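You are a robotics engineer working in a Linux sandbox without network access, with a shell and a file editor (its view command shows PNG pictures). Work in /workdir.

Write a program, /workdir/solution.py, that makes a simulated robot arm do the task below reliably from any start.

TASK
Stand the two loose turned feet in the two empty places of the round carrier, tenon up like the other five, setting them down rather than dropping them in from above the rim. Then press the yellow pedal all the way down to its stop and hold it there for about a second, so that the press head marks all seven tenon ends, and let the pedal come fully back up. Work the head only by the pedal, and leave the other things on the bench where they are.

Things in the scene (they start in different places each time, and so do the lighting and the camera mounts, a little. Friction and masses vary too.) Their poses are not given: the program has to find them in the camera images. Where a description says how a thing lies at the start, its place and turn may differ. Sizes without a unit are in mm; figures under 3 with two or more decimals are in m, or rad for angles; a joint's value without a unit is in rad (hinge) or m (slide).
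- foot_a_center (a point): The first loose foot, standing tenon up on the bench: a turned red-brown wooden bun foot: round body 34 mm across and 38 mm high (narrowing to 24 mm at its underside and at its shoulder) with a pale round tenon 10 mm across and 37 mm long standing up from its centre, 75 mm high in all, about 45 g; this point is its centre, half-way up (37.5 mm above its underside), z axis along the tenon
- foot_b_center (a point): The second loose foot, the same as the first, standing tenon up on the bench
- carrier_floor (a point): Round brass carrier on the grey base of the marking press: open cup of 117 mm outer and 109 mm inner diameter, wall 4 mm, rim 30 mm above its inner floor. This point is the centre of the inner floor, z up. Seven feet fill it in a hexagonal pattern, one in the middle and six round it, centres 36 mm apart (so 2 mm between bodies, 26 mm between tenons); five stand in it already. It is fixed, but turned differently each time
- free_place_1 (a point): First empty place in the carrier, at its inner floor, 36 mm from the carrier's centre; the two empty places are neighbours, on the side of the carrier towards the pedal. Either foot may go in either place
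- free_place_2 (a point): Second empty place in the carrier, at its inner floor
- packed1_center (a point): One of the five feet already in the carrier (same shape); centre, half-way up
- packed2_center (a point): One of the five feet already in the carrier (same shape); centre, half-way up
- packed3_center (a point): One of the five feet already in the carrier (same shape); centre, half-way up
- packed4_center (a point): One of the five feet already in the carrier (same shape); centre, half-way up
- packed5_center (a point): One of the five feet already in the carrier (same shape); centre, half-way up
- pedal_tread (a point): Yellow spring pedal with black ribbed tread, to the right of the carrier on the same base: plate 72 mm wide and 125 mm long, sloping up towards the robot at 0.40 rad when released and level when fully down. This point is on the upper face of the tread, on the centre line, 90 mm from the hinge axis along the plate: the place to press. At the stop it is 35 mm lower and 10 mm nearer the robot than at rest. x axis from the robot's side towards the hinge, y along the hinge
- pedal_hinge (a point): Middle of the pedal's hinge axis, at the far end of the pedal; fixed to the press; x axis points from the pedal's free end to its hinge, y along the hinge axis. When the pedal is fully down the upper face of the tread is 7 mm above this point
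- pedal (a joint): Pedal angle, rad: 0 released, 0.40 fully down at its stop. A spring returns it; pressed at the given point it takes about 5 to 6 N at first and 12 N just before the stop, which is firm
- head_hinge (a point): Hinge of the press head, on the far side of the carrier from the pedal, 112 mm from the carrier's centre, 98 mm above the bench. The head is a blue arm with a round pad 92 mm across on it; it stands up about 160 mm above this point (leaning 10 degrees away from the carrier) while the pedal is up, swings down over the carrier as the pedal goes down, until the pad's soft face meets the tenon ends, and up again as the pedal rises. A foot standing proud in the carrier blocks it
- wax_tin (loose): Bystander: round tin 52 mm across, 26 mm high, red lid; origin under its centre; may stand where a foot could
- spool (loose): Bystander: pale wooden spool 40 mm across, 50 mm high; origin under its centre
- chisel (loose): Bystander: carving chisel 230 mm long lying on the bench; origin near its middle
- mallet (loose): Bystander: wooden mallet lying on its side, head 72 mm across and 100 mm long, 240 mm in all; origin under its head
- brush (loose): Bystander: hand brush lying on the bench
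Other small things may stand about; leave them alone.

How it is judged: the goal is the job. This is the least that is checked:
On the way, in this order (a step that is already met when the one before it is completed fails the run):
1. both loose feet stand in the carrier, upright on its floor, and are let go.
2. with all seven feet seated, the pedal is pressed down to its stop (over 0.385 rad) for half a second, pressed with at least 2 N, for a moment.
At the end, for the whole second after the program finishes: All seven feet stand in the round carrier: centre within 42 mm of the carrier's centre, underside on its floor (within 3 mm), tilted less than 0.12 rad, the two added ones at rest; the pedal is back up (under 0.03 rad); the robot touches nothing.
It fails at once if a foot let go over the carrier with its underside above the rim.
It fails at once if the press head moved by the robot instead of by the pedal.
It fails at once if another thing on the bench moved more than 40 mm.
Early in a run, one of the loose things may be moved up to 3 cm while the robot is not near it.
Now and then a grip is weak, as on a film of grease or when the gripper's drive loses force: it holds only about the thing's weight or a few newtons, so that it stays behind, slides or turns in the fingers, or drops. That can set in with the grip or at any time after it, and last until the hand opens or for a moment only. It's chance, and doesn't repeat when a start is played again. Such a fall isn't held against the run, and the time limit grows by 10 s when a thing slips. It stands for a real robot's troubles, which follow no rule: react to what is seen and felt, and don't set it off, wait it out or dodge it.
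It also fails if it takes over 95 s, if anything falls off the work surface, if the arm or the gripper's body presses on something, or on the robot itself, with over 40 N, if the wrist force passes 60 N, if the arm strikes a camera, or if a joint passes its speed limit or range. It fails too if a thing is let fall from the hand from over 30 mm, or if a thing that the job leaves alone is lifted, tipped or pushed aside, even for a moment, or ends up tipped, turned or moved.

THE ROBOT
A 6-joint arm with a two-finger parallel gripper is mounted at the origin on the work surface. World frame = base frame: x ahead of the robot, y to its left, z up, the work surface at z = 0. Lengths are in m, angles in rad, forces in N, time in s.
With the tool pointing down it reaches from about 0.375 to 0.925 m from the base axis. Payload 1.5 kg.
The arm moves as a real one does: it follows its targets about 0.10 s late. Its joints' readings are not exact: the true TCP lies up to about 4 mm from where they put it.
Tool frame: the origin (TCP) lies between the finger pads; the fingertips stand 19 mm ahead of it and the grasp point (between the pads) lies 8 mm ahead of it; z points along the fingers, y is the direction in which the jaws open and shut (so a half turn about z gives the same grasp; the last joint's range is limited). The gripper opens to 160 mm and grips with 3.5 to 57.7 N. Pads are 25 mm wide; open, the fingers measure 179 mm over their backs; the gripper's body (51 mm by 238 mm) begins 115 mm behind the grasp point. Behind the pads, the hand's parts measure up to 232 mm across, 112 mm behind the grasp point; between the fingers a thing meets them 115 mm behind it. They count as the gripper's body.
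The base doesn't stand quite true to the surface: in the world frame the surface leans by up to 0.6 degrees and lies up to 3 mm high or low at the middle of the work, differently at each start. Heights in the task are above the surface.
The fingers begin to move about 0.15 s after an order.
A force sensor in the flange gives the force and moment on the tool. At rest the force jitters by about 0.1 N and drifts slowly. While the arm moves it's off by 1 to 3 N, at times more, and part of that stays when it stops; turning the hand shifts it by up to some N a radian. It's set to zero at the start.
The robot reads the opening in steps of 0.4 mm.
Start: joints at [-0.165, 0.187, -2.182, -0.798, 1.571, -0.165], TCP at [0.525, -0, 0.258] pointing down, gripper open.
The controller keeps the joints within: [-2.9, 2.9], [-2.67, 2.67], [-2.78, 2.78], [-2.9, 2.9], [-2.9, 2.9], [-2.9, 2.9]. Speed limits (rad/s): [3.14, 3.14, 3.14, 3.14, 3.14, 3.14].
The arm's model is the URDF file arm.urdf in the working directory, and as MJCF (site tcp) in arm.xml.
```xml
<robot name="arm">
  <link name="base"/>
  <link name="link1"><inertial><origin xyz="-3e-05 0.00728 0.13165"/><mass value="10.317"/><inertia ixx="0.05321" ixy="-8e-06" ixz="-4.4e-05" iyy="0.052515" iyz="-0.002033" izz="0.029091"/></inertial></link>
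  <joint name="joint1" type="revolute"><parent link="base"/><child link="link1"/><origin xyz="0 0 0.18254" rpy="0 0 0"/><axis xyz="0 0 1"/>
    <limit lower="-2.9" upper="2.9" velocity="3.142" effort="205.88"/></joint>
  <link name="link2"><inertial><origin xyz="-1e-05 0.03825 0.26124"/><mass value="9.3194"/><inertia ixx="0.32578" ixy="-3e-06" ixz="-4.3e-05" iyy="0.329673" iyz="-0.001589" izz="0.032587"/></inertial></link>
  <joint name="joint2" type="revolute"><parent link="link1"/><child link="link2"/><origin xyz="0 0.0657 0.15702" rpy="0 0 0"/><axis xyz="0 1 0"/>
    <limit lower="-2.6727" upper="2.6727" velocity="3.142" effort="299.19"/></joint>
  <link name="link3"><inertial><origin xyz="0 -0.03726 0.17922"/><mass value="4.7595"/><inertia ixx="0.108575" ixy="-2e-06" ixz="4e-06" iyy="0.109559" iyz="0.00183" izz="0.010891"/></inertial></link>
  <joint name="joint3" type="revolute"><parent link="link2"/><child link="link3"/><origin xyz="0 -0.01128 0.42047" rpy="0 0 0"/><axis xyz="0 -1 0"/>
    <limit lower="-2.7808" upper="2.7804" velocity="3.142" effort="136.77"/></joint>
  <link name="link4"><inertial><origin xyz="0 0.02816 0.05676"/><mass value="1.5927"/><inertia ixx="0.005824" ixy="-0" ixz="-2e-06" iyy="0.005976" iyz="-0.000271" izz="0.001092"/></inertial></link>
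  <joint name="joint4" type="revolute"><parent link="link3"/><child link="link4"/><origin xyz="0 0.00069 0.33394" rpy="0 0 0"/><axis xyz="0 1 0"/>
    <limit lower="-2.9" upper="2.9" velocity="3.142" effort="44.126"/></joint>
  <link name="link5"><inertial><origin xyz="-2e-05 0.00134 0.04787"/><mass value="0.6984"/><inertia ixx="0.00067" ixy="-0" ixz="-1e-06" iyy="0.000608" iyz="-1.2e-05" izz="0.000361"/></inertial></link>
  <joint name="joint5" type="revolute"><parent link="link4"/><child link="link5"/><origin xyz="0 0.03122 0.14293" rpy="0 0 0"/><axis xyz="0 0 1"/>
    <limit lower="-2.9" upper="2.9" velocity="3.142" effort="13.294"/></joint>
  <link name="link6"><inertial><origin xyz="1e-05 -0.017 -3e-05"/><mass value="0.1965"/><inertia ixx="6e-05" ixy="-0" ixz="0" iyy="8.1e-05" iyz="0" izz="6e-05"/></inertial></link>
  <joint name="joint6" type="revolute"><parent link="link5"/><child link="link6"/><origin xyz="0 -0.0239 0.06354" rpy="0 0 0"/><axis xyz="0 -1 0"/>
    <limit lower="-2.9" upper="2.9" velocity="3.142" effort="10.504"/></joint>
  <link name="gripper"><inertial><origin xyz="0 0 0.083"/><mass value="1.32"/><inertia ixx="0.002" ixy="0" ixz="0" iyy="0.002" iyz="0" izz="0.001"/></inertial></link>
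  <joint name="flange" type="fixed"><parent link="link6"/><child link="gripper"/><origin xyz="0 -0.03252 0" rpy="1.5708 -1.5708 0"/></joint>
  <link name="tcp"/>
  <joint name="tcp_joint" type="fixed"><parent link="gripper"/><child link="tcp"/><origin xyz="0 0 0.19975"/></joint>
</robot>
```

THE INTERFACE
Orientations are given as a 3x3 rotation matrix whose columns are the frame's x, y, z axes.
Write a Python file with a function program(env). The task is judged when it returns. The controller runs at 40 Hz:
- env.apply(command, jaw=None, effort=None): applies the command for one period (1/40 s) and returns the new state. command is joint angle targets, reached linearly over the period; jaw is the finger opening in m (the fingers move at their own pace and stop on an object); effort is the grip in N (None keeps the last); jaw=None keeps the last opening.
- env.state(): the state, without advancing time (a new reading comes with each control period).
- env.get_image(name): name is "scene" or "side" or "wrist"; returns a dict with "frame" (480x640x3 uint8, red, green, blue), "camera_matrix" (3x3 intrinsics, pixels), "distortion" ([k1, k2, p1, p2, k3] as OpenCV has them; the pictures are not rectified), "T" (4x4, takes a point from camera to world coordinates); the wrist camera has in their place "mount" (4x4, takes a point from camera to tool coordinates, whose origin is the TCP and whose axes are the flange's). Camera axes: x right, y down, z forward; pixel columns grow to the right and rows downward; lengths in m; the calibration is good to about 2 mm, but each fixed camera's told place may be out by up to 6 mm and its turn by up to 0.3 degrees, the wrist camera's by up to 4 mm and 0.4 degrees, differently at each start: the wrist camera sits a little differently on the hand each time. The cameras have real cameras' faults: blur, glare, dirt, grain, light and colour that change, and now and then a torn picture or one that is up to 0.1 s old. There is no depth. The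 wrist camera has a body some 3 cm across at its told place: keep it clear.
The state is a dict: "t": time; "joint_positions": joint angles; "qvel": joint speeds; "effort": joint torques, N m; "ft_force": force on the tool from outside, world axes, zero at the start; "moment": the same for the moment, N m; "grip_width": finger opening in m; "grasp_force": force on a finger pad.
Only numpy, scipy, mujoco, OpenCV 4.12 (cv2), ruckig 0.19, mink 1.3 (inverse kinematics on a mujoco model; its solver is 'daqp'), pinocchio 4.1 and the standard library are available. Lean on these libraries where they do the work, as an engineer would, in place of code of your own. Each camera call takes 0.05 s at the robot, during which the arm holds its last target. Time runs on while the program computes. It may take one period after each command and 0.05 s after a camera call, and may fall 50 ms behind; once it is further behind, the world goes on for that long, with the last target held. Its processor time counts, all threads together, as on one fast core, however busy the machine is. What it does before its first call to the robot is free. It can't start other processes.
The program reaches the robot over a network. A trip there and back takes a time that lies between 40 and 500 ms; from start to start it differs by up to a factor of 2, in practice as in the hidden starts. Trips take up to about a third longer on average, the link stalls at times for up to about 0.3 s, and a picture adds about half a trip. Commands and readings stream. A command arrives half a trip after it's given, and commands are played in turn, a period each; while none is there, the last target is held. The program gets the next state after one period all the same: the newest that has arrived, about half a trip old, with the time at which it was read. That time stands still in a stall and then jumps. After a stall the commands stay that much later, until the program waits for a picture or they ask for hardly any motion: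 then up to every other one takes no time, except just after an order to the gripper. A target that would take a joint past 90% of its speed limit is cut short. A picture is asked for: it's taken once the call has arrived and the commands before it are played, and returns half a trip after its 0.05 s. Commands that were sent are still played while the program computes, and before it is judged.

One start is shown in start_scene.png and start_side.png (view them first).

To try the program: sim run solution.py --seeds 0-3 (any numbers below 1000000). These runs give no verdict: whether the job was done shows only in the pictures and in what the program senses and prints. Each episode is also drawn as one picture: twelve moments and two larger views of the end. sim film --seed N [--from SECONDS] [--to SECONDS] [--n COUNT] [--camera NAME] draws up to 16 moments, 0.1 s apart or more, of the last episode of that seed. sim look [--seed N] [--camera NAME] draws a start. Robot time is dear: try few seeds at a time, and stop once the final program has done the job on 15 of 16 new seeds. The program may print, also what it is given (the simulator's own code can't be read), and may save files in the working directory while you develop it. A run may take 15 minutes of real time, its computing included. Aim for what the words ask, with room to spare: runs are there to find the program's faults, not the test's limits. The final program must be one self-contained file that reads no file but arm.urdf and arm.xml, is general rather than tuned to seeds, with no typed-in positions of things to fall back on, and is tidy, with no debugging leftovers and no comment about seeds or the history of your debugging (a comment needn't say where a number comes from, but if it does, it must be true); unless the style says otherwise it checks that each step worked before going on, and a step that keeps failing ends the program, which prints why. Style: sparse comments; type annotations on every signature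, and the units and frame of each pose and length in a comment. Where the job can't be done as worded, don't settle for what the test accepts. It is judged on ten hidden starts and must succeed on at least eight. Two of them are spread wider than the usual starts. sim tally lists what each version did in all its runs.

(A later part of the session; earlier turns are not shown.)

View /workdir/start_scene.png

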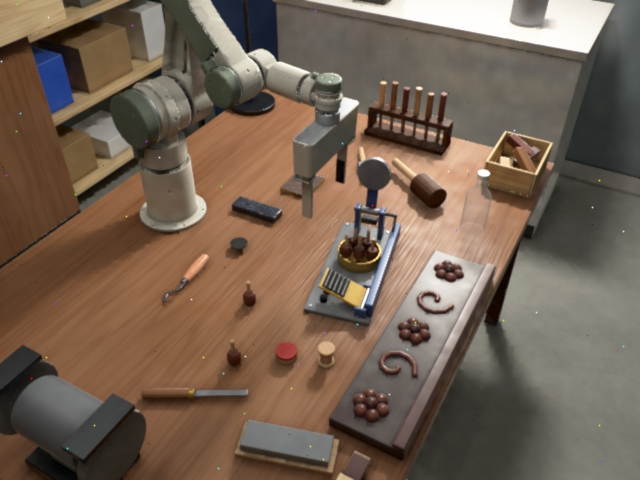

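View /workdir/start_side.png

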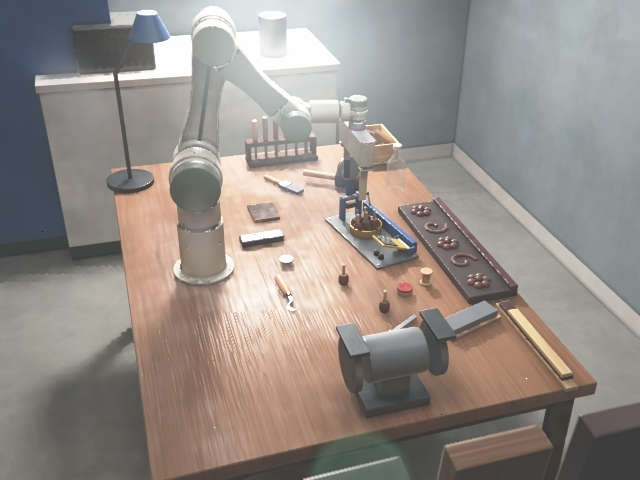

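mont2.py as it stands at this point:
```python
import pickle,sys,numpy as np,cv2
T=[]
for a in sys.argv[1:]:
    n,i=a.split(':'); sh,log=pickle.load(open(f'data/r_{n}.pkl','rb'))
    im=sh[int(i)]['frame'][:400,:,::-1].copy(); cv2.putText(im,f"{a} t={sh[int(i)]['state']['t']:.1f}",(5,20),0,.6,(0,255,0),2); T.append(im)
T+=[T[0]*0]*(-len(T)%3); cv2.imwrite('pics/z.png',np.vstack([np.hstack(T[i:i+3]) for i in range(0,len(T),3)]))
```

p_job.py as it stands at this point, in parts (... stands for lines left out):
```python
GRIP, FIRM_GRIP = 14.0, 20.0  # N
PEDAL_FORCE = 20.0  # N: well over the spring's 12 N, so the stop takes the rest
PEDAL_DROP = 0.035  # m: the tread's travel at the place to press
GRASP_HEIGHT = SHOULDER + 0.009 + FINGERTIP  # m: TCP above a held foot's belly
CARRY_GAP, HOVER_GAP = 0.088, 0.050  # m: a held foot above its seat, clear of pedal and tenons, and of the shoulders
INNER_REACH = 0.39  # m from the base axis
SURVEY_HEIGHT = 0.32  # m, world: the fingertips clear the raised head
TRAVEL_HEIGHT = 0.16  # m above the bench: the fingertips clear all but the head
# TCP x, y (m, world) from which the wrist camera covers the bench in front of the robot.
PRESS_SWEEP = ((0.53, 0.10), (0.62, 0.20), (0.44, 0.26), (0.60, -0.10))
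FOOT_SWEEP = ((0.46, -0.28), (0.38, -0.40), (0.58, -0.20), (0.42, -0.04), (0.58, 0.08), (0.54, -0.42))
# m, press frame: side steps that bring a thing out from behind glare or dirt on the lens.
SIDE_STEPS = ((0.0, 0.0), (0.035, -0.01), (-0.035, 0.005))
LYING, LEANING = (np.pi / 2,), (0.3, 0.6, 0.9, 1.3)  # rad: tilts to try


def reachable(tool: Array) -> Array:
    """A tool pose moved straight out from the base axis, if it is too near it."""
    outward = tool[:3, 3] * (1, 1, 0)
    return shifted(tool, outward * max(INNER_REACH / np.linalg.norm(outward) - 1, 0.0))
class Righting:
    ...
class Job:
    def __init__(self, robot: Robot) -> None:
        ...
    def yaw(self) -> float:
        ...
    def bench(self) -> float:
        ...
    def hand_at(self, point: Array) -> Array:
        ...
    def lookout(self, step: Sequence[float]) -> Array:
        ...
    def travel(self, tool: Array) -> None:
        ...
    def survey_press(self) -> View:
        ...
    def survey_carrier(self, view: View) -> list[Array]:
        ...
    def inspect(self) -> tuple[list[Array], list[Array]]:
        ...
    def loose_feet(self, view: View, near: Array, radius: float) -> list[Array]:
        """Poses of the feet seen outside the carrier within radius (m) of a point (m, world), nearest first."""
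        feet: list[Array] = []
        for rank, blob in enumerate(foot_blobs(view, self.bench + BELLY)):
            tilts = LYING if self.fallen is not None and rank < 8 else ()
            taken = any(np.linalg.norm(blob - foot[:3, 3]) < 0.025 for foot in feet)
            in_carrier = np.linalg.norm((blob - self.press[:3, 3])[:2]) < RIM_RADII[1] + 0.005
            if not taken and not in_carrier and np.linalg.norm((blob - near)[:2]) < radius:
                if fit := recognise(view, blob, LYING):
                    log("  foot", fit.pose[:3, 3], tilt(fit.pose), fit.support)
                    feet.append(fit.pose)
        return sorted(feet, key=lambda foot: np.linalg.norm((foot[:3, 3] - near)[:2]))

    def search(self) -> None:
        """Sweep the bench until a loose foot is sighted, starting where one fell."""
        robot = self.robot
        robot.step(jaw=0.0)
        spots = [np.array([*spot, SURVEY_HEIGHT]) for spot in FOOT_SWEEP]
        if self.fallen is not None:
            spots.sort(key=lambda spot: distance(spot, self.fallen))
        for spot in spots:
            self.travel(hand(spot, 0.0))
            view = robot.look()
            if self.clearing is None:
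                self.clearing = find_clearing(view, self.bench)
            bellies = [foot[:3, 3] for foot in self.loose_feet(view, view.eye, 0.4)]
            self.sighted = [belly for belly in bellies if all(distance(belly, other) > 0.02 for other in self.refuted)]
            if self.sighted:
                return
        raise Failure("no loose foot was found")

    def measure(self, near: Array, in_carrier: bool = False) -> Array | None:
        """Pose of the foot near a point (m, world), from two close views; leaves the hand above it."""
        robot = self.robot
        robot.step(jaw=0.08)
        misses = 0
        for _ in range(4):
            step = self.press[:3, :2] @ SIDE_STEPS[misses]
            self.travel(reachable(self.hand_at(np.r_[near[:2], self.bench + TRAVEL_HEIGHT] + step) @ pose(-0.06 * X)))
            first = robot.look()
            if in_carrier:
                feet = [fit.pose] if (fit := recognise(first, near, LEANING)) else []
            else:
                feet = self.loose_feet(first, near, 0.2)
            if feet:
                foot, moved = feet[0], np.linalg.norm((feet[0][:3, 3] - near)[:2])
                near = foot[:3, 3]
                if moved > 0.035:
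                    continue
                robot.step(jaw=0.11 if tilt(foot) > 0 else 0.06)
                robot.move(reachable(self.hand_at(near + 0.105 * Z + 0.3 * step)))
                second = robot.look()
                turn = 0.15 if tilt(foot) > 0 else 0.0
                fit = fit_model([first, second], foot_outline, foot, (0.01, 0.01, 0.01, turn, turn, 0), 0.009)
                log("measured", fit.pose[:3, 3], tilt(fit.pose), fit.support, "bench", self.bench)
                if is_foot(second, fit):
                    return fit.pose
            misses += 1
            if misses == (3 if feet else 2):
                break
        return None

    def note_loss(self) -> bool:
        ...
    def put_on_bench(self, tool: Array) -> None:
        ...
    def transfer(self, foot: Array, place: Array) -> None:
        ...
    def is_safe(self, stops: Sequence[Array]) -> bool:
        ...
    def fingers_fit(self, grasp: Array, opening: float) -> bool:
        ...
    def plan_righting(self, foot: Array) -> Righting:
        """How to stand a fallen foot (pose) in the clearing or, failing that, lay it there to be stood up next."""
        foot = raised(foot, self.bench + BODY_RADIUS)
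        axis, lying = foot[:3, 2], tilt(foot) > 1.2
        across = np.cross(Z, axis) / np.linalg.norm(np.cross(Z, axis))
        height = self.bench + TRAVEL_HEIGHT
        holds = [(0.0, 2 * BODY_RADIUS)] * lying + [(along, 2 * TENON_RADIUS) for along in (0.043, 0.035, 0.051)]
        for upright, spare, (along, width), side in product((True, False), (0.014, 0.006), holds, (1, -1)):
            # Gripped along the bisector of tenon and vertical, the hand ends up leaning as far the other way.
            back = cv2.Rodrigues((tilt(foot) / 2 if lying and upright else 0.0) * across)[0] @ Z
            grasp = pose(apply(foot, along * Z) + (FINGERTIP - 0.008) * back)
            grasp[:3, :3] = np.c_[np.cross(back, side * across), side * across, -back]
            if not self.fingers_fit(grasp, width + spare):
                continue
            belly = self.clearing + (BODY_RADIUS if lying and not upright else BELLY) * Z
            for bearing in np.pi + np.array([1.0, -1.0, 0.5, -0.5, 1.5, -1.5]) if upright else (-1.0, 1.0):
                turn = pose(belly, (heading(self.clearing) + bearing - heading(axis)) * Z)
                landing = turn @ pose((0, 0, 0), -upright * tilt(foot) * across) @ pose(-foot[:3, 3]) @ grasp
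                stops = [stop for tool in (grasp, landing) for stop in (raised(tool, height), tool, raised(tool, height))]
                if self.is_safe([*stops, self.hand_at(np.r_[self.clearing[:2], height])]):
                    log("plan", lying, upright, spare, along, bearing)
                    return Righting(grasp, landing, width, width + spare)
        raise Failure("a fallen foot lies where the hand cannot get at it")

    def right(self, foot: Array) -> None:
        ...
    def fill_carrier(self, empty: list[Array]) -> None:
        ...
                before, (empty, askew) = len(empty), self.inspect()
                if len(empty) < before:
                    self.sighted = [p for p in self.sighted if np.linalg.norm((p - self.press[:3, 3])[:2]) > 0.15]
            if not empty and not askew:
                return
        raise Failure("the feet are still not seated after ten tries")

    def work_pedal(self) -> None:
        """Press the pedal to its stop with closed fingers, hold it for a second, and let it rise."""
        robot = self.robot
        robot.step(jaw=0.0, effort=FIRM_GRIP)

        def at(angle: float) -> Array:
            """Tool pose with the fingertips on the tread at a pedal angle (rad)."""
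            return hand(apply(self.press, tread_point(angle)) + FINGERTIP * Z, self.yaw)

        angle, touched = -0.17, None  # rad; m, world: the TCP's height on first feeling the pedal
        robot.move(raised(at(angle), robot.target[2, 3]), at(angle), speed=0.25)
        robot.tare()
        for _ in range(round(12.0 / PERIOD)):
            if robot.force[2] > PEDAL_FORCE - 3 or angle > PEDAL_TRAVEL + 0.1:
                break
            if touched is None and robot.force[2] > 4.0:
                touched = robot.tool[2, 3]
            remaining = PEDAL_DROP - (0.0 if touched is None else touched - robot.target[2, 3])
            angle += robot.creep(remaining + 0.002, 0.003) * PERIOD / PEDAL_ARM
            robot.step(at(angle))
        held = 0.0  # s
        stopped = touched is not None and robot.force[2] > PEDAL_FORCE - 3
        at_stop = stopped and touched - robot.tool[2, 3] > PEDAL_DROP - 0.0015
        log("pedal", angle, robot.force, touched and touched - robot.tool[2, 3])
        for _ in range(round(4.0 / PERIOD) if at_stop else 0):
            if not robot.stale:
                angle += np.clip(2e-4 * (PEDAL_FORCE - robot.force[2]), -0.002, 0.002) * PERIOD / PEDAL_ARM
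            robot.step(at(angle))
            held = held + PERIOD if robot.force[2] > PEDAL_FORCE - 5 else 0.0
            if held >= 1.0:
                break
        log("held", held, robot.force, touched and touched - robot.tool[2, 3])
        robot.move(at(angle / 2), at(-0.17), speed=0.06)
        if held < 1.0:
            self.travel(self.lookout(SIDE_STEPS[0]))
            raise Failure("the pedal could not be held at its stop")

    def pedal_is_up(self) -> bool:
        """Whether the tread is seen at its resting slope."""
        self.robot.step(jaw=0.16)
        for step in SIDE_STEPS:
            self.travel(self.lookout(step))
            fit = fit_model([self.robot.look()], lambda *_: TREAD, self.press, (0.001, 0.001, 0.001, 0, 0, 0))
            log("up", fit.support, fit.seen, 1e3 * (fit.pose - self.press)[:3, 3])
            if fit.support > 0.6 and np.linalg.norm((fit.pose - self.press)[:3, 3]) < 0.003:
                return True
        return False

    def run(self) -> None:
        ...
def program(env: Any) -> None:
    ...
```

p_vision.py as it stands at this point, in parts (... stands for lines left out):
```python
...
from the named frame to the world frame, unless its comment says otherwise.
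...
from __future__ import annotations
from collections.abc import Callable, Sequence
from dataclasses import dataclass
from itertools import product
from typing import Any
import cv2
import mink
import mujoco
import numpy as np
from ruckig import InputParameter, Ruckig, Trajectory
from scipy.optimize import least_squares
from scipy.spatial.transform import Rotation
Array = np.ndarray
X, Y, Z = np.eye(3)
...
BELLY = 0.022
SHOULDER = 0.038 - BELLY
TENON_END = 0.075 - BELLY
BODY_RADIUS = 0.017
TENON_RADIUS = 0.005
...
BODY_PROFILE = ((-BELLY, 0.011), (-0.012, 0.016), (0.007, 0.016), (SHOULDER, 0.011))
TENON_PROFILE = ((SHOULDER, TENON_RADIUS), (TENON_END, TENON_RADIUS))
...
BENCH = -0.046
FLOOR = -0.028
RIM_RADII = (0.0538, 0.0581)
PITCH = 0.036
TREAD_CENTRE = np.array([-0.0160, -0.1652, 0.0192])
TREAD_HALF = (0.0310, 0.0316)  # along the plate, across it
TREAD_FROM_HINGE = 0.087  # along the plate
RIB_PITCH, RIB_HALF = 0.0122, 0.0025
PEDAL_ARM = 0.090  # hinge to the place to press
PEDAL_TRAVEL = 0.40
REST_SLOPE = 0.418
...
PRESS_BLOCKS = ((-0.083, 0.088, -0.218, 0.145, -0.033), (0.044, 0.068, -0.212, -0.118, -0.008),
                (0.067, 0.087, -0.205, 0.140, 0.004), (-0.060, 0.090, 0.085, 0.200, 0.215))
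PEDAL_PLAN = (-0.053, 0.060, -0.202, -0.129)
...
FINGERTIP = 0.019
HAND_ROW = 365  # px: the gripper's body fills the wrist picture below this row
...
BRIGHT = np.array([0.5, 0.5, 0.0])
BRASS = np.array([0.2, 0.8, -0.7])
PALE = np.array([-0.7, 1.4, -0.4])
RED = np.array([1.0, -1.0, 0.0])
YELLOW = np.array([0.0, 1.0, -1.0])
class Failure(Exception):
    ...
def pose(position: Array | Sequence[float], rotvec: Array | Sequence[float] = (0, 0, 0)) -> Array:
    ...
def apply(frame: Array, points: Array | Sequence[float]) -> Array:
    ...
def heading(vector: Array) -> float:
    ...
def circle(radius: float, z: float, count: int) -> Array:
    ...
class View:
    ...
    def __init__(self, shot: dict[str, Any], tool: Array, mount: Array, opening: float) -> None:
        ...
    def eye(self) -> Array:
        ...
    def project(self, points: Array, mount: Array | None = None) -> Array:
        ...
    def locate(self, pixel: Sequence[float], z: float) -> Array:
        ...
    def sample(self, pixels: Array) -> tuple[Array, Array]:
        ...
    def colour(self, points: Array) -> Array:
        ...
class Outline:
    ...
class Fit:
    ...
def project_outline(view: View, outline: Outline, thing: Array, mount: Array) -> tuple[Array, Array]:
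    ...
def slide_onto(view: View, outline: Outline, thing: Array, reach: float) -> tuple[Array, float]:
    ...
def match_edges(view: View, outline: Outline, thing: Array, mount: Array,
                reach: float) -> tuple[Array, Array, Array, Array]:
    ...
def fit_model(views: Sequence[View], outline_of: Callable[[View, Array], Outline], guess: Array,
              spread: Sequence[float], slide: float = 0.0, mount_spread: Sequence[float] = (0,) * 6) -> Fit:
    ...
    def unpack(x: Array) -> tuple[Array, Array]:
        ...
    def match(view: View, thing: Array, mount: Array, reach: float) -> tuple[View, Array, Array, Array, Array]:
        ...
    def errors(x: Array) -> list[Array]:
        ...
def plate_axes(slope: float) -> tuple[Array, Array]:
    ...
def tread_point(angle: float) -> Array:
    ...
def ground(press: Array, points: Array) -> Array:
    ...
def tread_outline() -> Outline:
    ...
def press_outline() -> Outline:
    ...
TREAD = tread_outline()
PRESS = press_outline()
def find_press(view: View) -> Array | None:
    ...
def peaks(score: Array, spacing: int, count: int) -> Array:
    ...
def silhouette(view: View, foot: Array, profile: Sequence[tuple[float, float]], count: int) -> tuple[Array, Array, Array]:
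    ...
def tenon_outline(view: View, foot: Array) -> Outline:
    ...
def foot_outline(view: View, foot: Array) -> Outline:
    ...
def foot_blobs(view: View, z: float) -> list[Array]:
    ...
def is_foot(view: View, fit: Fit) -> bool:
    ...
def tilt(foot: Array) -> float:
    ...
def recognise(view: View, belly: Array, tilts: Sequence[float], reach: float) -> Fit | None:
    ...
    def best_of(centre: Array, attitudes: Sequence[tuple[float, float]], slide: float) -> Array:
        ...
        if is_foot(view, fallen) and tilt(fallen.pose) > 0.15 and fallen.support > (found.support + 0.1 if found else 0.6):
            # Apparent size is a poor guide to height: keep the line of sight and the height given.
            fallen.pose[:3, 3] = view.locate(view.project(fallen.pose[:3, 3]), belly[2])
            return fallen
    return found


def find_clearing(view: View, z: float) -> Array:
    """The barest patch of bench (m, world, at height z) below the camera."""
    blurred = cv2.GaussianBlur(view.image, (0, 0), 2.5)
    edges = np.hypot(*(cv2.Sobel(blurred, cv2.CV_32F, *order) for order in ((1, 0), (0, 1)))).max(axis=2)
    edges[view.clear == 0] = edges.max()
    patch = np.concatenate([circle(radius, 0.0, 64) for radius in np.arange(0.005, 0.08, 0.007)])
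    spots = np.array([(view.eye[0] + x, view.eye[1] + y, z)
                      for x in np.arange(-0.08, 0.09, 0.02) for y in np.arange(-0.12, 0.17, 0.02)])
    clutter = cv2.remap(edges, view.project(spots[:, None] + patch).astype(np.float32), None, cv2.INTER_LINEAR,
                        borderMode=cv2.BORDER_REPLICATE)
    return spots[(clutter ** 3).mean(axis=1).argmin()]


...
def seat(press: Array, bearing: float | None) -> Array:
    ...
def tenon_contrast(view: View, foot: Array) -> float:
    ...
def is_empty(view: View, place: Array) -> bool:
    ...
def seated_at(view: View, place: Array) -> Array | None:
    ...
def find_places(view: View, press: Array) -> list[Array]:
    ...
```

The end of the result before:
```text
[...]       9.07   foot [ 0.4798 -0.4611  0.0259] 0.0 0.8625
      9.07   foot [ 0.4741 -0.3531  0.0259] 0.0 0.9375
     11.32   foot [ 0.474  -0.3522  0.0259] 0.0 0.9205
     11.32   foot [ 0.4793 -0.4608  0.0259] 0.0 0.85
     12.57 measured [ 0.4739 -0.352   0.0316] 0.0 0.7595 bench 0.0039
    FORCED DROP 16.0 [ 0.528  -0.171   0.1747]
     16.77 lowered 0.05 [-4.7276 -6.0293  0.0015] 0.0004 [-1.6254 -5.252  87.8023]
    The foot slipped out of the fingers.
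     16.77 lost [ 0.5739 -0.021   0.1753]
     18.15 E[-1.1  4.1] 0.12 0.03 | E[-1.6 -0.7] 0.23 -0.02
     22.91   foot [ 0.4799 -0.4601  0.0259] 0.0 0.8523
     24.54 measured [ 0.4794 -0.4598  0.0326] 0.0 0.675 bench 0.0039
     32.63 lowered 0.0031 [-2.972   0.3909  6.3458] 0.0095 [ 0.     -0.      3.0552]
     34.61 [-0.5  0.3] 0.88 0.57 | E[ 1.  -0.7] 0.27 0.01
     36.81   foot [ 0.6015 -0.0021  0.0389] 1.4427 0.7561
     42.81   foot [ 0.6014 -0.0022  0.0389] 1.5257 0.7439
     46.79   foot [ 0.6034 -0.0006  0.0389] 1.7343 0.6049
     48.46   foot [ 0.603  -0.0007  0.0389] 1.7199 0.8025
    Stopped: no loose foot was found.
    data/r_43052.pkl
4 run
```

```bash
cd /workdir; python3 mont2.py 29524:8 29524:9 29524:15 64466:6 64466:7 64466:13 43052:7 43052:8 43052:12
```

View /workdir/pics/z.png

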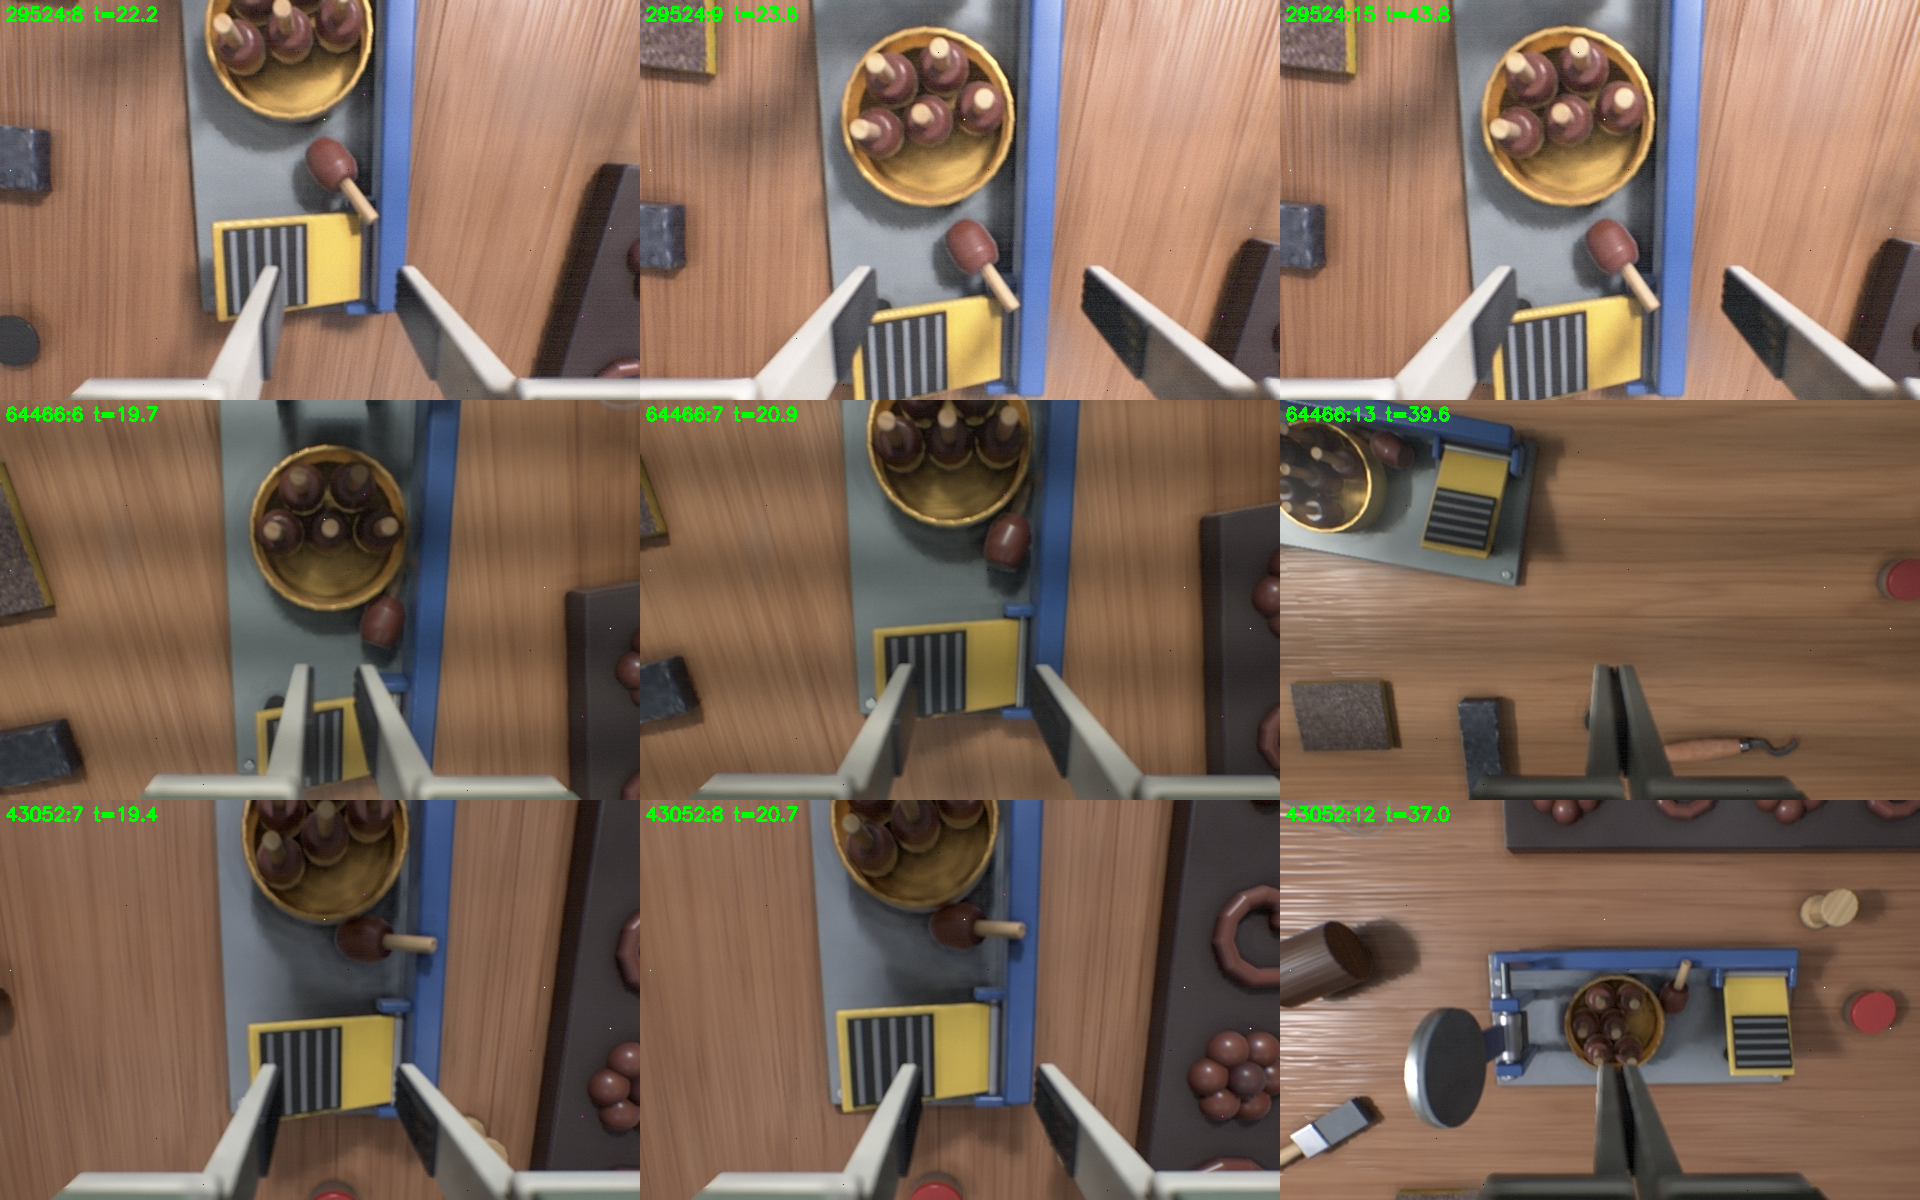

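```bash
cd /workdir; python3 - <<'E'
s=open('p_job.py').read()
s=s.replace('''LYING, LEANING = (np.pi / 2,), (0.3, 0.6, 0.9, 1.3)  # rad: tilts to try''','''# rad: tilts at which a fallen foot may have come to rest.
BENCH_TILTS, PRESS_TILTS, CARRIER_TILTS = (np.pi / 2,), (0.8, 1.15, np.pi / 2), (0.3, 0.6, 0.9, 1.3)''')
s=s.replace('''            tilts = LYING if self.fallen is not None and rank < 8 else ()
''','')
s=s.replace('''                blob = view.locate(view.project(blob), support + BELLY)
                if fit := recognise(view, blob, tilts, 0.018):''','''                tilts = PRESS_TILTS if support > self.bench + 0.005 else BENCH_TILTS
                belly = view.locate(view.project(blob), support + BELLY)
                if fit := recognise(view, belly, tilts if self.fallen is not None and rank < 8 else (), 0.018):''')
s=s.replace("LEANING, 0.013","CARRIER_TILTS, 0.013")
s=s.replace('''                turn = 0.15 if tilt(foot) > 0 else 0.0
                fit = fit_model([first, second], foot_outline, foot, (0.01, 0.01, 0.01, turn, turn, 0), 0.009)
''','''                fit = triangulate([first, second], foot)
''')
s=s.replace("if all(distance(belly, other) > 0.02 for other in self.refuted)]","if sum(distance(belly, spot) < 0.02 for spot in self.refuted) < 2]")
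s=s.replace("tilt(foot) > 1.2","tilt(foot) > 0.8")
a=s.index("    def work_pedal"); b=s.index("    def pedal_is_up")
s=s[:a]+'''    def on_tread(self, angle: float) -> Array:
        """Tool pose with the fingertips on the tread at a pedal angle (rad)."""
        return hand(apply(self.press, tread_point(angle)) + FINGERTIP * Z, self.yaw)

    def press_pedal(self, angle: float) -> tuple[float, bool]:
        """Follow the pedal down from an angle (rad) until it is firm: the angle reached, and whether that is its stop."""
        robot = self.robot
        touched = None  # m, world: the TCP's height on first feeling the pedal
        robot.tare()
        for _ in range(round(10.0 / PERIOD)):
            if touched is None and robot.force[2] > 4.0:
                touched = robot.tool[2, 3]
            if robot.force[2] > PEDAL_FORCE - 3:
                log("pedal", angle, robot.force, touched - robot.tool[2, 3])
                return angle, bool(touched - robot.tool[2, 3] > PEDAL_DROP - 0.003)
            if angle > PEDAL_TRAVEL + 0.15:
                break
            gone = 0.0 if touched is None else touched - robot.target[2, 3]
            angle += robot.creep(PEDAL_DROP + 0.002 - gone, 0.003) * PERIOD / PEDAL_ARM
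            robot.step(self.on_tread(angle))
        return angle, False

    def hold_pedal(self, angle: float) -> bool:
        """Keep the pedal on its stop for a second, starting at an angle (rad); whether the force stayed up."""
        robot, since = self.robot, self.robot.state["t"]
        for _ in range(round(4.0 / PERIOD)):
            if not robot.stale:
                angle += np.clip(2e-4 * (PEDAL_FORCE - robot.force[2]), -0.002, 0.002) * PERIOD / PEDAL_ARM
            robot.step(self.on_tread(angle))
            if robot.force[2] < PEDAL_FORCE - 5:
                since = robot.state["t"]
            if robot.state["t"] - since >= 1.0:
                return True
        return False

    def work_pedal(self) -> None:
        """Press the pedal to its stop with closed fingers, hold it there, and let it rise."""
        robot, clear = self.robot, -0.17  # rad: the pedal angle at which the fingers are clear of the tread
        robot.step(jaw=0.0, effort=FIRM_GRIP)
        robot.move(raised(self.on_tread(clear), robot.target[2, 3]), self.on_tread(clear), speed=0.25)
        for _ in range(2):
            angle, at_stop = self.press_pedal(clear)
            held = at_stop and self.hold_pedal(angle)
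            robot.move(self.on_tread(angle / 2), self.on_tread(clear), speed=0.06)
            if held:
                print("The pedal was held on its stop.")
                return
        raise Failure("the pedal could not be held on its stop")

'''+s[b:]
open('p_job.py','w').write(s)
s=open('p_vision.py').read()
s=s.replace('''def find_clearing''','''def triangulate(views: Sequence[View], foot: Array) -> Fit:
    """Refine a foot's pose in views from different places. One view leaves a fallen foot's tilt in doubt."""
    if tilt(foot) == 0:
        return fit_model(views, foot_outline, foot, (0.01, 0.01, 0.01, 0, 0, 0), 0.009)
    return max((fit_model(views, foot_outline, foot @ pose((0, 0, 0), change * Y), (0.01, 0.01, 0.01, 0.15, 0.15, 0), 0.009)
                for change in (0.0, -0.3, 0.3, -0.6)), key=lambda fit: fit.support)


def find_clearing''')
open('p_vision.py','w').write(s)
E
cat > build.sh <<'E'
cat p_vision.py p_robot.py p_job.py | grep -v '^ *log(' > solution.py
cat p_vision.py p_robot.py p_job.py p_dev.py > dev.py
E
sh build.sh; wc -l solution.py; awk 'length>120{print NR": "length}' solution.py; sed -n '/- the job/,$p' solution.py
```

```text
1073 solution.py
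320: 122
386: 123
397: 124
788: 121
824: 121
924: 123
948: 122
968: 121
1005: 122
# ---------------------------------------------------------------- the job

GRIP, FIRM_GRIP = 14.0, 20.0  # N
PEDAL_FORCE = 20.0  # N: well over the spring's 12 N, so the stop takes the rest
PEDAL_DROP = 0.035  # m: the tread's travel at the place to press
GRASP_HEIGHT = SHOULDER + 0.009 + FINGERTIP  # m: TCP above a held foot's belly
CARRY_GAP, HOVER_GAP = 0.088, 0.050  # m: a held foot above its seat, clear of pedal and tenons, and of the shoulders
INNER_REACH = 0.39  # m from the base axis
SURVEY_HEIGHT = 0.32  # m, world: the fingertips clear the raised head
TRAVEL_HEIGHT = 0.16  # m above the bench: the fingertips clear all but the head
# TCP x, y (m, world) from which the wrist camera covers the bench in front of the robot.
PRESS_SWEEP = ((0.53, 0.10), (0.62, 0.20), (0.44, 0.26), (0.60, -0.10))
FOOT_SWEEP = ((0.46, -0.28), (0.38, -0.40), (0.58, -0.20), (0.42, -0.04), (0.58, 0.08), (0.54, -0.42))
# m, press frame: side steps that bring a thing out from behind glare or dirt on the lens.
SIDE_STEPS = ((0.0, 0.0), (0.035, -0.01), (-0.035, 0.005))
# rad: tilts at which a fallen foot may have come to rest.
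BENCH_TILTS, PRESS_TILTS, CARRIER_TILTS = (np.pi / 2,), (0.8, 1.15, np.pi / 2), (0.3, 0.6, 0.9, 1.3)


def reachable(tool: Array) -> Array:
    """A tool pose moved straight out from the base axis, if it is too near it."""
    outward = tool[:3, 3] * (1, 1, 0)
    return shifted(tool, outward * max(INNER_REACH / np.linalg.norm(outward) - 1, 0.0))


@dataclass
class Righting:
    grasp: Array  # tool pose
    landing: Array  # tool pose
    width: float  # m: of the part gripped
    opening: float  # m: of the fingers on the way down


class Job:
    def __init__(self, robot: Robot) -> None:
        self.robot = robot
        self.press = np.eye(4)  # pose
        self.packed: list[Array] = []  # poses of the five feet that came in the carrier
        self.places: list[Array] = []  # poses of feet seated in the two other places, the farther one first
        self.sighted: list[Array] = []  # m, world: where loose feet should be
        self.refuted: list[Array] = []  # m, world: sightings that a close look did not bear out
        self.fallen: Array | None = None  # m, world: where a foot last slipped
        self.blocked: list[Array] = []  # tool poses of grasps that the fingers could not get down to
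        self.clearing: Array | None = None  # m, world: bare bench on which to put a foot down

    @property
    def yaw(self) -> float:
        """Hand heading (rad, world) that keeps the gripper's long body across the press, clear of the head."""
        return heading(self.press[:3, 1])

    @property
    def bench(self) -> float:
        """Height of the bench (m, world) at the press."""
        return float(self.press[2, 3] + BENCH)

    def hand_at(self, point: Array) -> Array:
        """Tool pose at a point (m, world), turned as at the carrier as far as the last joint's range allows."""
        return hand(point, min(self.yaw, heading(point) + 2.3))

    def lookout(self, step: Sequence[float]) -> Array:
        """Tool pose between pedal and carrier with the camera above the carrier, plus a step (m, press frame)."""
        return hand(apply(self.press, (step[0], step[1] - 0.085, BENCH + TRAVEL_HEIGHT)), self.yaw)

    def travel(self, tool: Array) -> None:
        """Rise clear of the things on the bench, then go to a tool pose."""
        self.robot.move(raised(self.robot.target, self.bench + TRAVEL_HEIGHT), tool)

    def survey_press(self) -> View:
        """Find the press, then fit it and the camera's mount to views from opposite sides."""
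        robot = self.robot
        for spot in PRESS_SWEEP:
            robot.move(raised(robot.target, SURVEY_HEIGHT), hand((*spot, SURVEY_HEIGHT), 0.0))
            overview = robot.look()
            if (press := find_press(overview)) is not None:
                self.press = press
                break
        else:
            raise Failure("the press was not found")
        for step in SIDE_STEPS:
            facing = self.lookout(step)
            reverse = hand(facing[:3, 3], self.yaw - 3.0)
            robot.move(raised(reverse, min(robot.target[2, 3], SURVEY_HEIGHT - 0.03)), reverse)
            opposite = robot.look()
            robot.move(facing)
            view = robot.look()
            fit = fit_model([overview, opposite, view], lambda *_: PRESS, self.press,
                            (0.01, 0.01, 0.005, 0.0012, 0.0012, 0.03), 0.012, (7e-4, 7e-4, 0, 8e-4, 8e-4, 8e-4))
            if fit.support > 0.5:
                self.press = fit.pose
                robot.mount = view.mount = fit.mount
                return view
            robot.move(hand((*facing[:2, 3], SURVEY_HEIGHT), 0.0))
            overview = robot.look()
        raise Failure("the views of the press do not agree")

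    def survey_carrier(self, view: View) -> None:
        """Find the carrier's five feet and its two empty places."""
        for step in SIDE_STEPS:
            if any(step):
                self.travel(self.lookout(step))
                view = self.robot.look()
            places = sorted(find_places(view, self.press), key=lambda place: -place[:3, 3] @ self.press[:3, 0])
            self.places = [place for place in places if is_empty(view, place)]
            self.packed = [place for place in places if not is_empty(view, place)]
            if len(self.places) == 2 and distance(*(place[:3, 3] for place in self.places)) < 1.2 * PITCH:
                return
        raise Failure("the carrier does not show five feet and two empty places")

    def inspect(self, places: Sequence[Array], tolerance: float) -> tuple[list[Array], list[Array]]:
        """Of these places (poses), the empty ones and those with a foot not seated to within tolerance (m)."""
        empty, askew = [], list(places)
        for step in SIDE_STEPS:
            self.travel(self.lookout(step))
            view = self.robot.look()
            empty += [place for place in askew if is_empty(view, place)]
            askew = [place for place in askew if not is_empty(view, place) and seated_at(view, place, tolerance) is None]
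            if not askew:
                break
        return empty, askew

    def check_carrier(self) -> None:
        if any(self.inspect(self.packed + self.places, 0.007)):
            raise Failure("not all seven feet are seen to be seated")

    def loose_feet(self, view: View, near: Array, radius: float) -> list[Array]:
        """Poses of the feet seen outside the carrier within radius (m) of a point (m, world), nearest first."""
        feet: list[Array] = []
        for rank, blob in enumerate(foot_blobs(view, self.bench + BELLY)):
            taken = any(distance(blob, foot[:3, 3]) < 0.025 for foot in feet)
            in_carrier = distance(blob, self.press[:3, 3]) < RIM_RADII[1] + 0.005
            if not taken and not in_carrier and distance(blob, near) < radius:
                support = min(np.median(ground(self.press, blob + circle(0.01, 0.0, 8))), self.press[2, 3])
                tilts = PRESS_TILTS if support > self.bench + 0.005 else BENCH_TILTS
                belly = view.locate(view.project(blob), support + BELLY)
                if fit := recognise(view, belly, tilts if self.fallen is not None and rank < 8 else (), 0.018):
                    feet.append(fit.pose)
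        return sorted(feet, key=lambda foot: distance(foot[:3, 3], near))

    def search(self) -> None:
        """Sweep the bench until a loose foot is sighted, starting where one fell."""
        robot = self.robot
        robot.step(jaw=0.0)
        spots = [np.array([*spot, SURVEY_HEIGHT]) for spot in FOOT_SWEEP]
        if self.fallen is not None:
            spots.sort(key=lambda spot: distance(spot, self.fallen))
        for spot in spots:
            self.travel(hand(spot, 0.0))
            view = robot.look()
            if self.clearing is None:
                self.clearing = find_clearing(view, self.bench)
            bellies = [foot[:3, 3] for foot in self.loose_feet(view, view.eye, 0.4)]
            self.sighted = [belly for belly in bellies if sum(distance(belly, spot) < 0.02 for spot in self.refuted) < 2]
            if self.sighted:
                return
        raise Failure("no loose foot was found")

    def measure(self, near: Array, in_carrier: bool = False) -> Array | None:
        """Pose of the foot near a point (m, world), from two close views; leaves the hand above it."""
        robot = self.robot
        robot.step(jaw=0.06)
        misses = 0
        for _ in range(4):
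            step = self.press[:3, :2] @ SIDE_STEPS[misses]
            self.travel(reachable(self.hand_at(np.r_[near[:2], self.bench + TRAVEL_HEIGHT] + step) @ pose(-0.06 * X)))
            first = robot.look()
            if in_carrier:
                feet = [fit.pose] if (fit := recognise(first, near, CARRIER_TILTS, 0.013)) else []
            else:
                feet = self.loose_feet(first, near, 0.2)
            if feet:
                foot, moved = feet[0], distance(feet[0][:3, 3], near)
                near = foot[:3, 3]
                if moved > 0.035:
                    continue
                robot.step(jaw=0.11 if tilt(foot) > 0 else 0.06)
                robot.move(reachable(self.hand_at(near + 0.105 * Z + 0.3 * step)))
                second = robot.look()
                fit = triangulate([first, second], foot)
                if is_foot(second, fit):
                    return fit.pose
            misses += 1
            if misses == (3 if feet else 2):
                break
        return None

    def note_loss(self) -> bool:
        """If the foot has left the fingers, open them and remember where; whether it has."""
        lost_at = self.robot.lost_at
        if lost_at is not None:
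            print("The foot slipped out of the fingers.")
            self.fallen = lost_at
            self.sighted.insert(0, lost_at)
            self.robot.open_to(0.022)
        return lost_at is not None

    def put_on_bench(self, tool: Array) -> None:
        """Set the held foot down from just above the tool pose at which it should land, and let go."""
        robot = self.robot
        gap = robot.set_down(tool[2, 3])
        if self.note_loss():
            return
        if gap > 0.035:
            raise Failure("something is in the way of putting the foot down")
        self.sighted.insert(0, self.clearing)
        robot.open_to(robot.held_width + 0.02)

    def transfer(self, foot: Array, place: Array) -> None:
        """Carry an upright foot by its tenon to a place in the carrier and set it down there."""
        robot = self.robot
        robot.step(jaw=0.028)
        grasp = self.hand_at(foot[:3, 3] + GRASP_HEIGHT * Z)
        robot.move(grasp, speed=0.12)
        robot.settle()
        if not robot.grip(2 * TENON_RADIUS, GRIP):
            self.fallen = foot[:3, 3]
            self.sighted.insert(0, foot[:3, 3])
            return
        seated = hand(place[:3, 3] + GRASP_HEIGHT * Z, self.yaw)
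        height = seated[2, 3] + CARRY_GAP
        robot.move(raised(grasp, height), raised(seated, height), shifted(seated, HOVER_GAP * Z), speed=0.3)
        gap = HOVER_GAP if robot.lost else robot.set_down(seated[2, 3])
        if self.note_loss():
            return
        if gap < 0.024:  # the underside is below the rim
            robot.open_to(0.022)
            return
        print("The foot does not go in: putting it down for a fresh grip.")
        parked = self.hand_at(self.clearing + (BELLY + GRASP_HEIGHT) * Z)
        robot.move(raised(robot.target, height), raised(parked, height), shifted(parked, 0.04 * Z), speed=0.25)
        if not self.note_loss():
            self.put_on_bench(parked)

    def is_safe(self, stops: Sequence[Array]) -> bool:
        """Whether the arm can follow these tool poses with its wrist and hand above everything."""
        robot = self.robot
        path, joints = Path(robot.target, stops, 0.3), robot.joints
        for t in np.arange(0.2, path.duration + 0.2, 0.2):
            before, joints = joints, robot.inverse(path.at(t), joints)
            if joints is None or np.abs(joints - before).max() > 0.2 * 2.4:
                return False
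            x, y, z = apply(np.linalg.inv(self.press), robot.hull(joints)).T
            over_press = (np.abs(x) < 0.11) & (np.abs(y) < 0.23)
            if (z - BENCH < np.where(over_press, np.where(y > 0.08, 0.27, 0.10), 0.055)).any():
                return False
        return True

    def fingers_fit(self, grasp: Array, opening: float) -> bool:
        """Whether fingers at an opening (m) can come down to a tool pose without meeting the press."""
        fingers = apply(grasp, [(x, side * (opening / 2 + y), z) for x in np.linspace(-0.0125, 0.0125, 5)
                                for side in (-1, 1) for y in (0.0, 0.005, 0.0105)
                                for z in np.arange(FINGERTIP, -0.06, -0.008)])
        over_feet = [(np.linalg.norm((fingers - foot[:3, 3])[:, :2], axis=1) < radius) & (fingers[:, 2] < foot[2, 3] + top)
                     for foot in self.packed for radius, top in ((BODY_RADIUS, SHOULDER), (0.007, TENON_END))]
        tried = any(np.abs(grasp - other).max() < 0.1 and distance(grasp[:3, 3], other[:3, 3]) < 0.005
                    for other in self.blocked)
        return not (tried or np.any(over_feet) or (fingers[:, 2] < ground(self.press, fingers) - 0.005).any())

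    def plan_righting(self, foot: Array) -> Righting:
        """How to stand a fallen foot (pose) in the clearing or, failing that, lay it there to be stood up next."""
        foot = raised(foot, self.bench + BODY_RADIUS)
        axis, lying = foot[:3, 2], tilt(foot) > 0.8
        across = np.cross(Z, axis) / np.linalg.norm(np.cross(Z, axis))
        height = self.bench + TRAVEL_HEIGHT
        holds = [(0.0, 2 * BODY_RADIUS)] * lying + [(along, 2 * TENON_RADIUS) for along in (0.043, 0.035, 0.051)]
        for upright, spare, (along, width), side in product((True, False), (0.014, 0.006), holds, (1, -1)):
            # Gripped along the bisector of tenon and vertical, the hand ends up leaning as far the other way.
            back = cv2.Rodrigues((tilt(foot) / 2 if lying and upright else 0.0) * across)[0] @ Z
            grasp = pose(apply(foot, along * Z) + (FINGERTIP - 0.008) * back)
            grasp[:3, :3] = np.c_[np.cross(back, side * across), side * across, -back]
            if not self.fingers_fit(grasp, width + spare):
                continue
            belly = self.clearing + (BODY_RADIUS if lying and not upright else BELLY) * Z
            for bearing in np.pi + np.array([1.0, -1.0, 0.5, -0.5, 1.5, -1.5]) if upright else (-1.0, 1.0):
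                turn = pose(belly, (heading(self.clearing) + bearing - heading(axis)) * Z)
                landing = turn @ pose((0, 0, 0), -upright * tilt(foot) * across) @ pose(-foot[:3, 3]) @ grasp
                stops = [stop for tool in (grasp, landing) for stop in (raised(tool, height), tool, raised(tool, height))]
                if self.is_safe([*stops, self.hand_at(np.r_[self.clearing[:2], height])]):
                    return Righting(grasp, landing, width, width + spare)
        raise Failure("a fallen foot lies where the hand cannot get at it")

    def right(self, foot: Array) -> None:
        """Pick up a foot (pose) that lies or leans and put it in the clearing, upright if the arm can."""
        robot, plan, height = self.robot, self.plan_righting(foot), self.bench + TRAVEL_HEIGHT
        robot.step(jaw=plan.opening)
        robot.move(raised(plan.grasp, height), shifted(plan.grasp, 0.04 * Z), speed=0.3)
        gap = robot.lower(plan.grasp[2, 3], beyond=0.0)
        robot.wait(0.3)
        if gap > 0.0005 or robot.force[2] > 2.0:
            robot.move(shifted(robot.target, 0.0015 * Z), speed=0.05)
            robot.settle()
        if gap > 0.006:
            self.blocked.append(plan.grasp)
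        if gap > 0.006 or not robot.grip(plan.width, FIRM_GRIP):
            self.sighted.insert(0, foot[:3, 3])
            return
        robot.move(raised(plan.grasp, height), raised(plan.landing, height), shifted(plan.landing, 0.025 * Z), speed=0.3)
        if not self.note_loss():
            self.put_on_bench(plan.landing)

    def fill_carrier(self) -> None:
        """Bring feet to the two places until both are seen to be seated."""
        empty, askew = self.places, []
        for _ in range(10):
            if askew:
                foot = self.measure(np.mean([place[:3, 3] for place in askew], axis=0), in_carrier=True)
                if foot is None or any(distance(foot[:3, 3], other[:3, 3]) < 0.02 for other in self.packed):
                    raise Failure("a foot is not seated, and how it lies cannot be made out")
            else:
                if not self.sighted:
                    self.search()
                spot = self.sighted.pop(0)
                foot = self.measure(spot)
                if foot is None:
                    self.refuted.append(spot)
                    continue
            if tilt(foot) > 0.15:
                self.right(foot)
            else:
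                self.transfer(foot, (askew or empty)[0])
            if askew or distance(self.robot.target[:3, 3], self.press[:3, 3]) < 0.15:
                before, (empty, askew) = len(empty), self.inspect(self.places, 0.0045)
                if len(empty) < before or askew:
                    self.sighted = [spot for spot in self.sighted if distance(spot, self.press[:3, 3]) > 0.15]
            if not empty and not askew:
                return
        raise Failure("the feet are still not seated after ten tries")

    def on_tread(self, angle: float) -> Array:
        """Tool pose with the fingertips on the tread at a pedal angle (rad)."""
        return hand(apply(self.press, tread_point(angle)) + FINGERTIP * Z, self.yaw)

    def press_pedal(self, angle: float) -> tuple[float, bool]:
        """Follow the pedal down from an angle (rad) until it is firm: the angle reached, and whether that is its stop."""
        robot = self.robot
        touched = None  # m, world: the TCP's height on first feeling the pedal
        robot.tare()
        for _ in range(round(10.0 / PERIOD)):
            if touched is None and robot.force[2] > 4.0:
                touched = robot.tool[2, 3]
            if robot.force[2] > PEDAL_FORCE - 3:
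                return angle, bool(touched - robot.tool[2, 3] > PEDAL_DROP - 0.003)
            if angle > PEDAL_TRAVEL + 0.15:
                break
            gone = 0.0 if touched is None else touched - robot.target[2, 3]
            angle += robot.creep(PEDAL_DROP + 0.002 - gone, 0.003) * PERIOD / PEDAL_ARM
            robot.step(self.on_tread(angle))
        return angle, False

    def hold_pedal(self, angle: float) -> bool:
        """Keep the pedal on its stop for a second, starting at an angle (rad); whether the force stayed up."""
        robot, since = self.robot, self.robot.state["t"]
        for _ in range(round(4.0 / PERIOD)):
            if not robot.stale:
                angle += np.clip(2e-4 * (PEDAL_FORCE - robot.force[2]), -0.002, 0.002) * PERIOD / PEDAL_ARM
            robot.step(self.on_tread(angle))
            if robot.force[2] < PEDAL_FORCE - 5:
                since = robot.state["t"]
            if robot.state["t"] - since >= 1.0:
                return True
        return False

    def work_pedal(self) -> None:
        """Press the pedal to its stop with closed fingers, hold it there, and let it rise."""
        robot, clear = self.robot, -0.17  # rad: the pedal angle at which the fingers are clear of the tread
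        robot.step(jaw=0.0, effort=FIRM_GRIP)
        robot.move(raised(self.on_tread(clear), robot.target[2, 3]), self.on_tread(clear), speed=0.25)
        for _ in range(2):
            angle, at_stop = self.press_pedal(clear)
            held = at_stop and self.hold_pedal(angle)
            robot.move(self.on_tread(angle / 2), self.on_tread(clear), speed=0.06)
            if held:
                print("The pedal was held on its stop.")
                return
        raise Failure("the pedal could not be held on its stop")

    def pedal_is_up(self) -> bool:
        """Whether the tread is seen at its resting slope."""
        self.robot.step(jaw=0.16)
        for step in SIDE_STEPS:
            self.travel(self.lookout(step))
            fit = fit_model([self.robot.look()], lambda *_: TREAD, self.press, (0.001, 0.001, 0.001, 0, 0, 0))
            if fit.support > 0.6 and np.linalg.norm((fit.pose - self.press)[:3, 3]) < 0.003:
                return True
        return False

    def run(self) -> None:
        self.survey_carrier(self.survey_press())
        self.fill_carrier()
        self.check_carrier()
        self.work_pedal()
        if not self.pedal_is_up():
            raise Failure("the pedal has not come back up")
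        self.check_carrier()
        print("Done: seven feet seated and marked, pedal up.")


def program(env: Any) -> None:
    try:
        Job(Robot(env)).run()
    except Failure as failure:
        print(f"Stopped: {failure}.")
```

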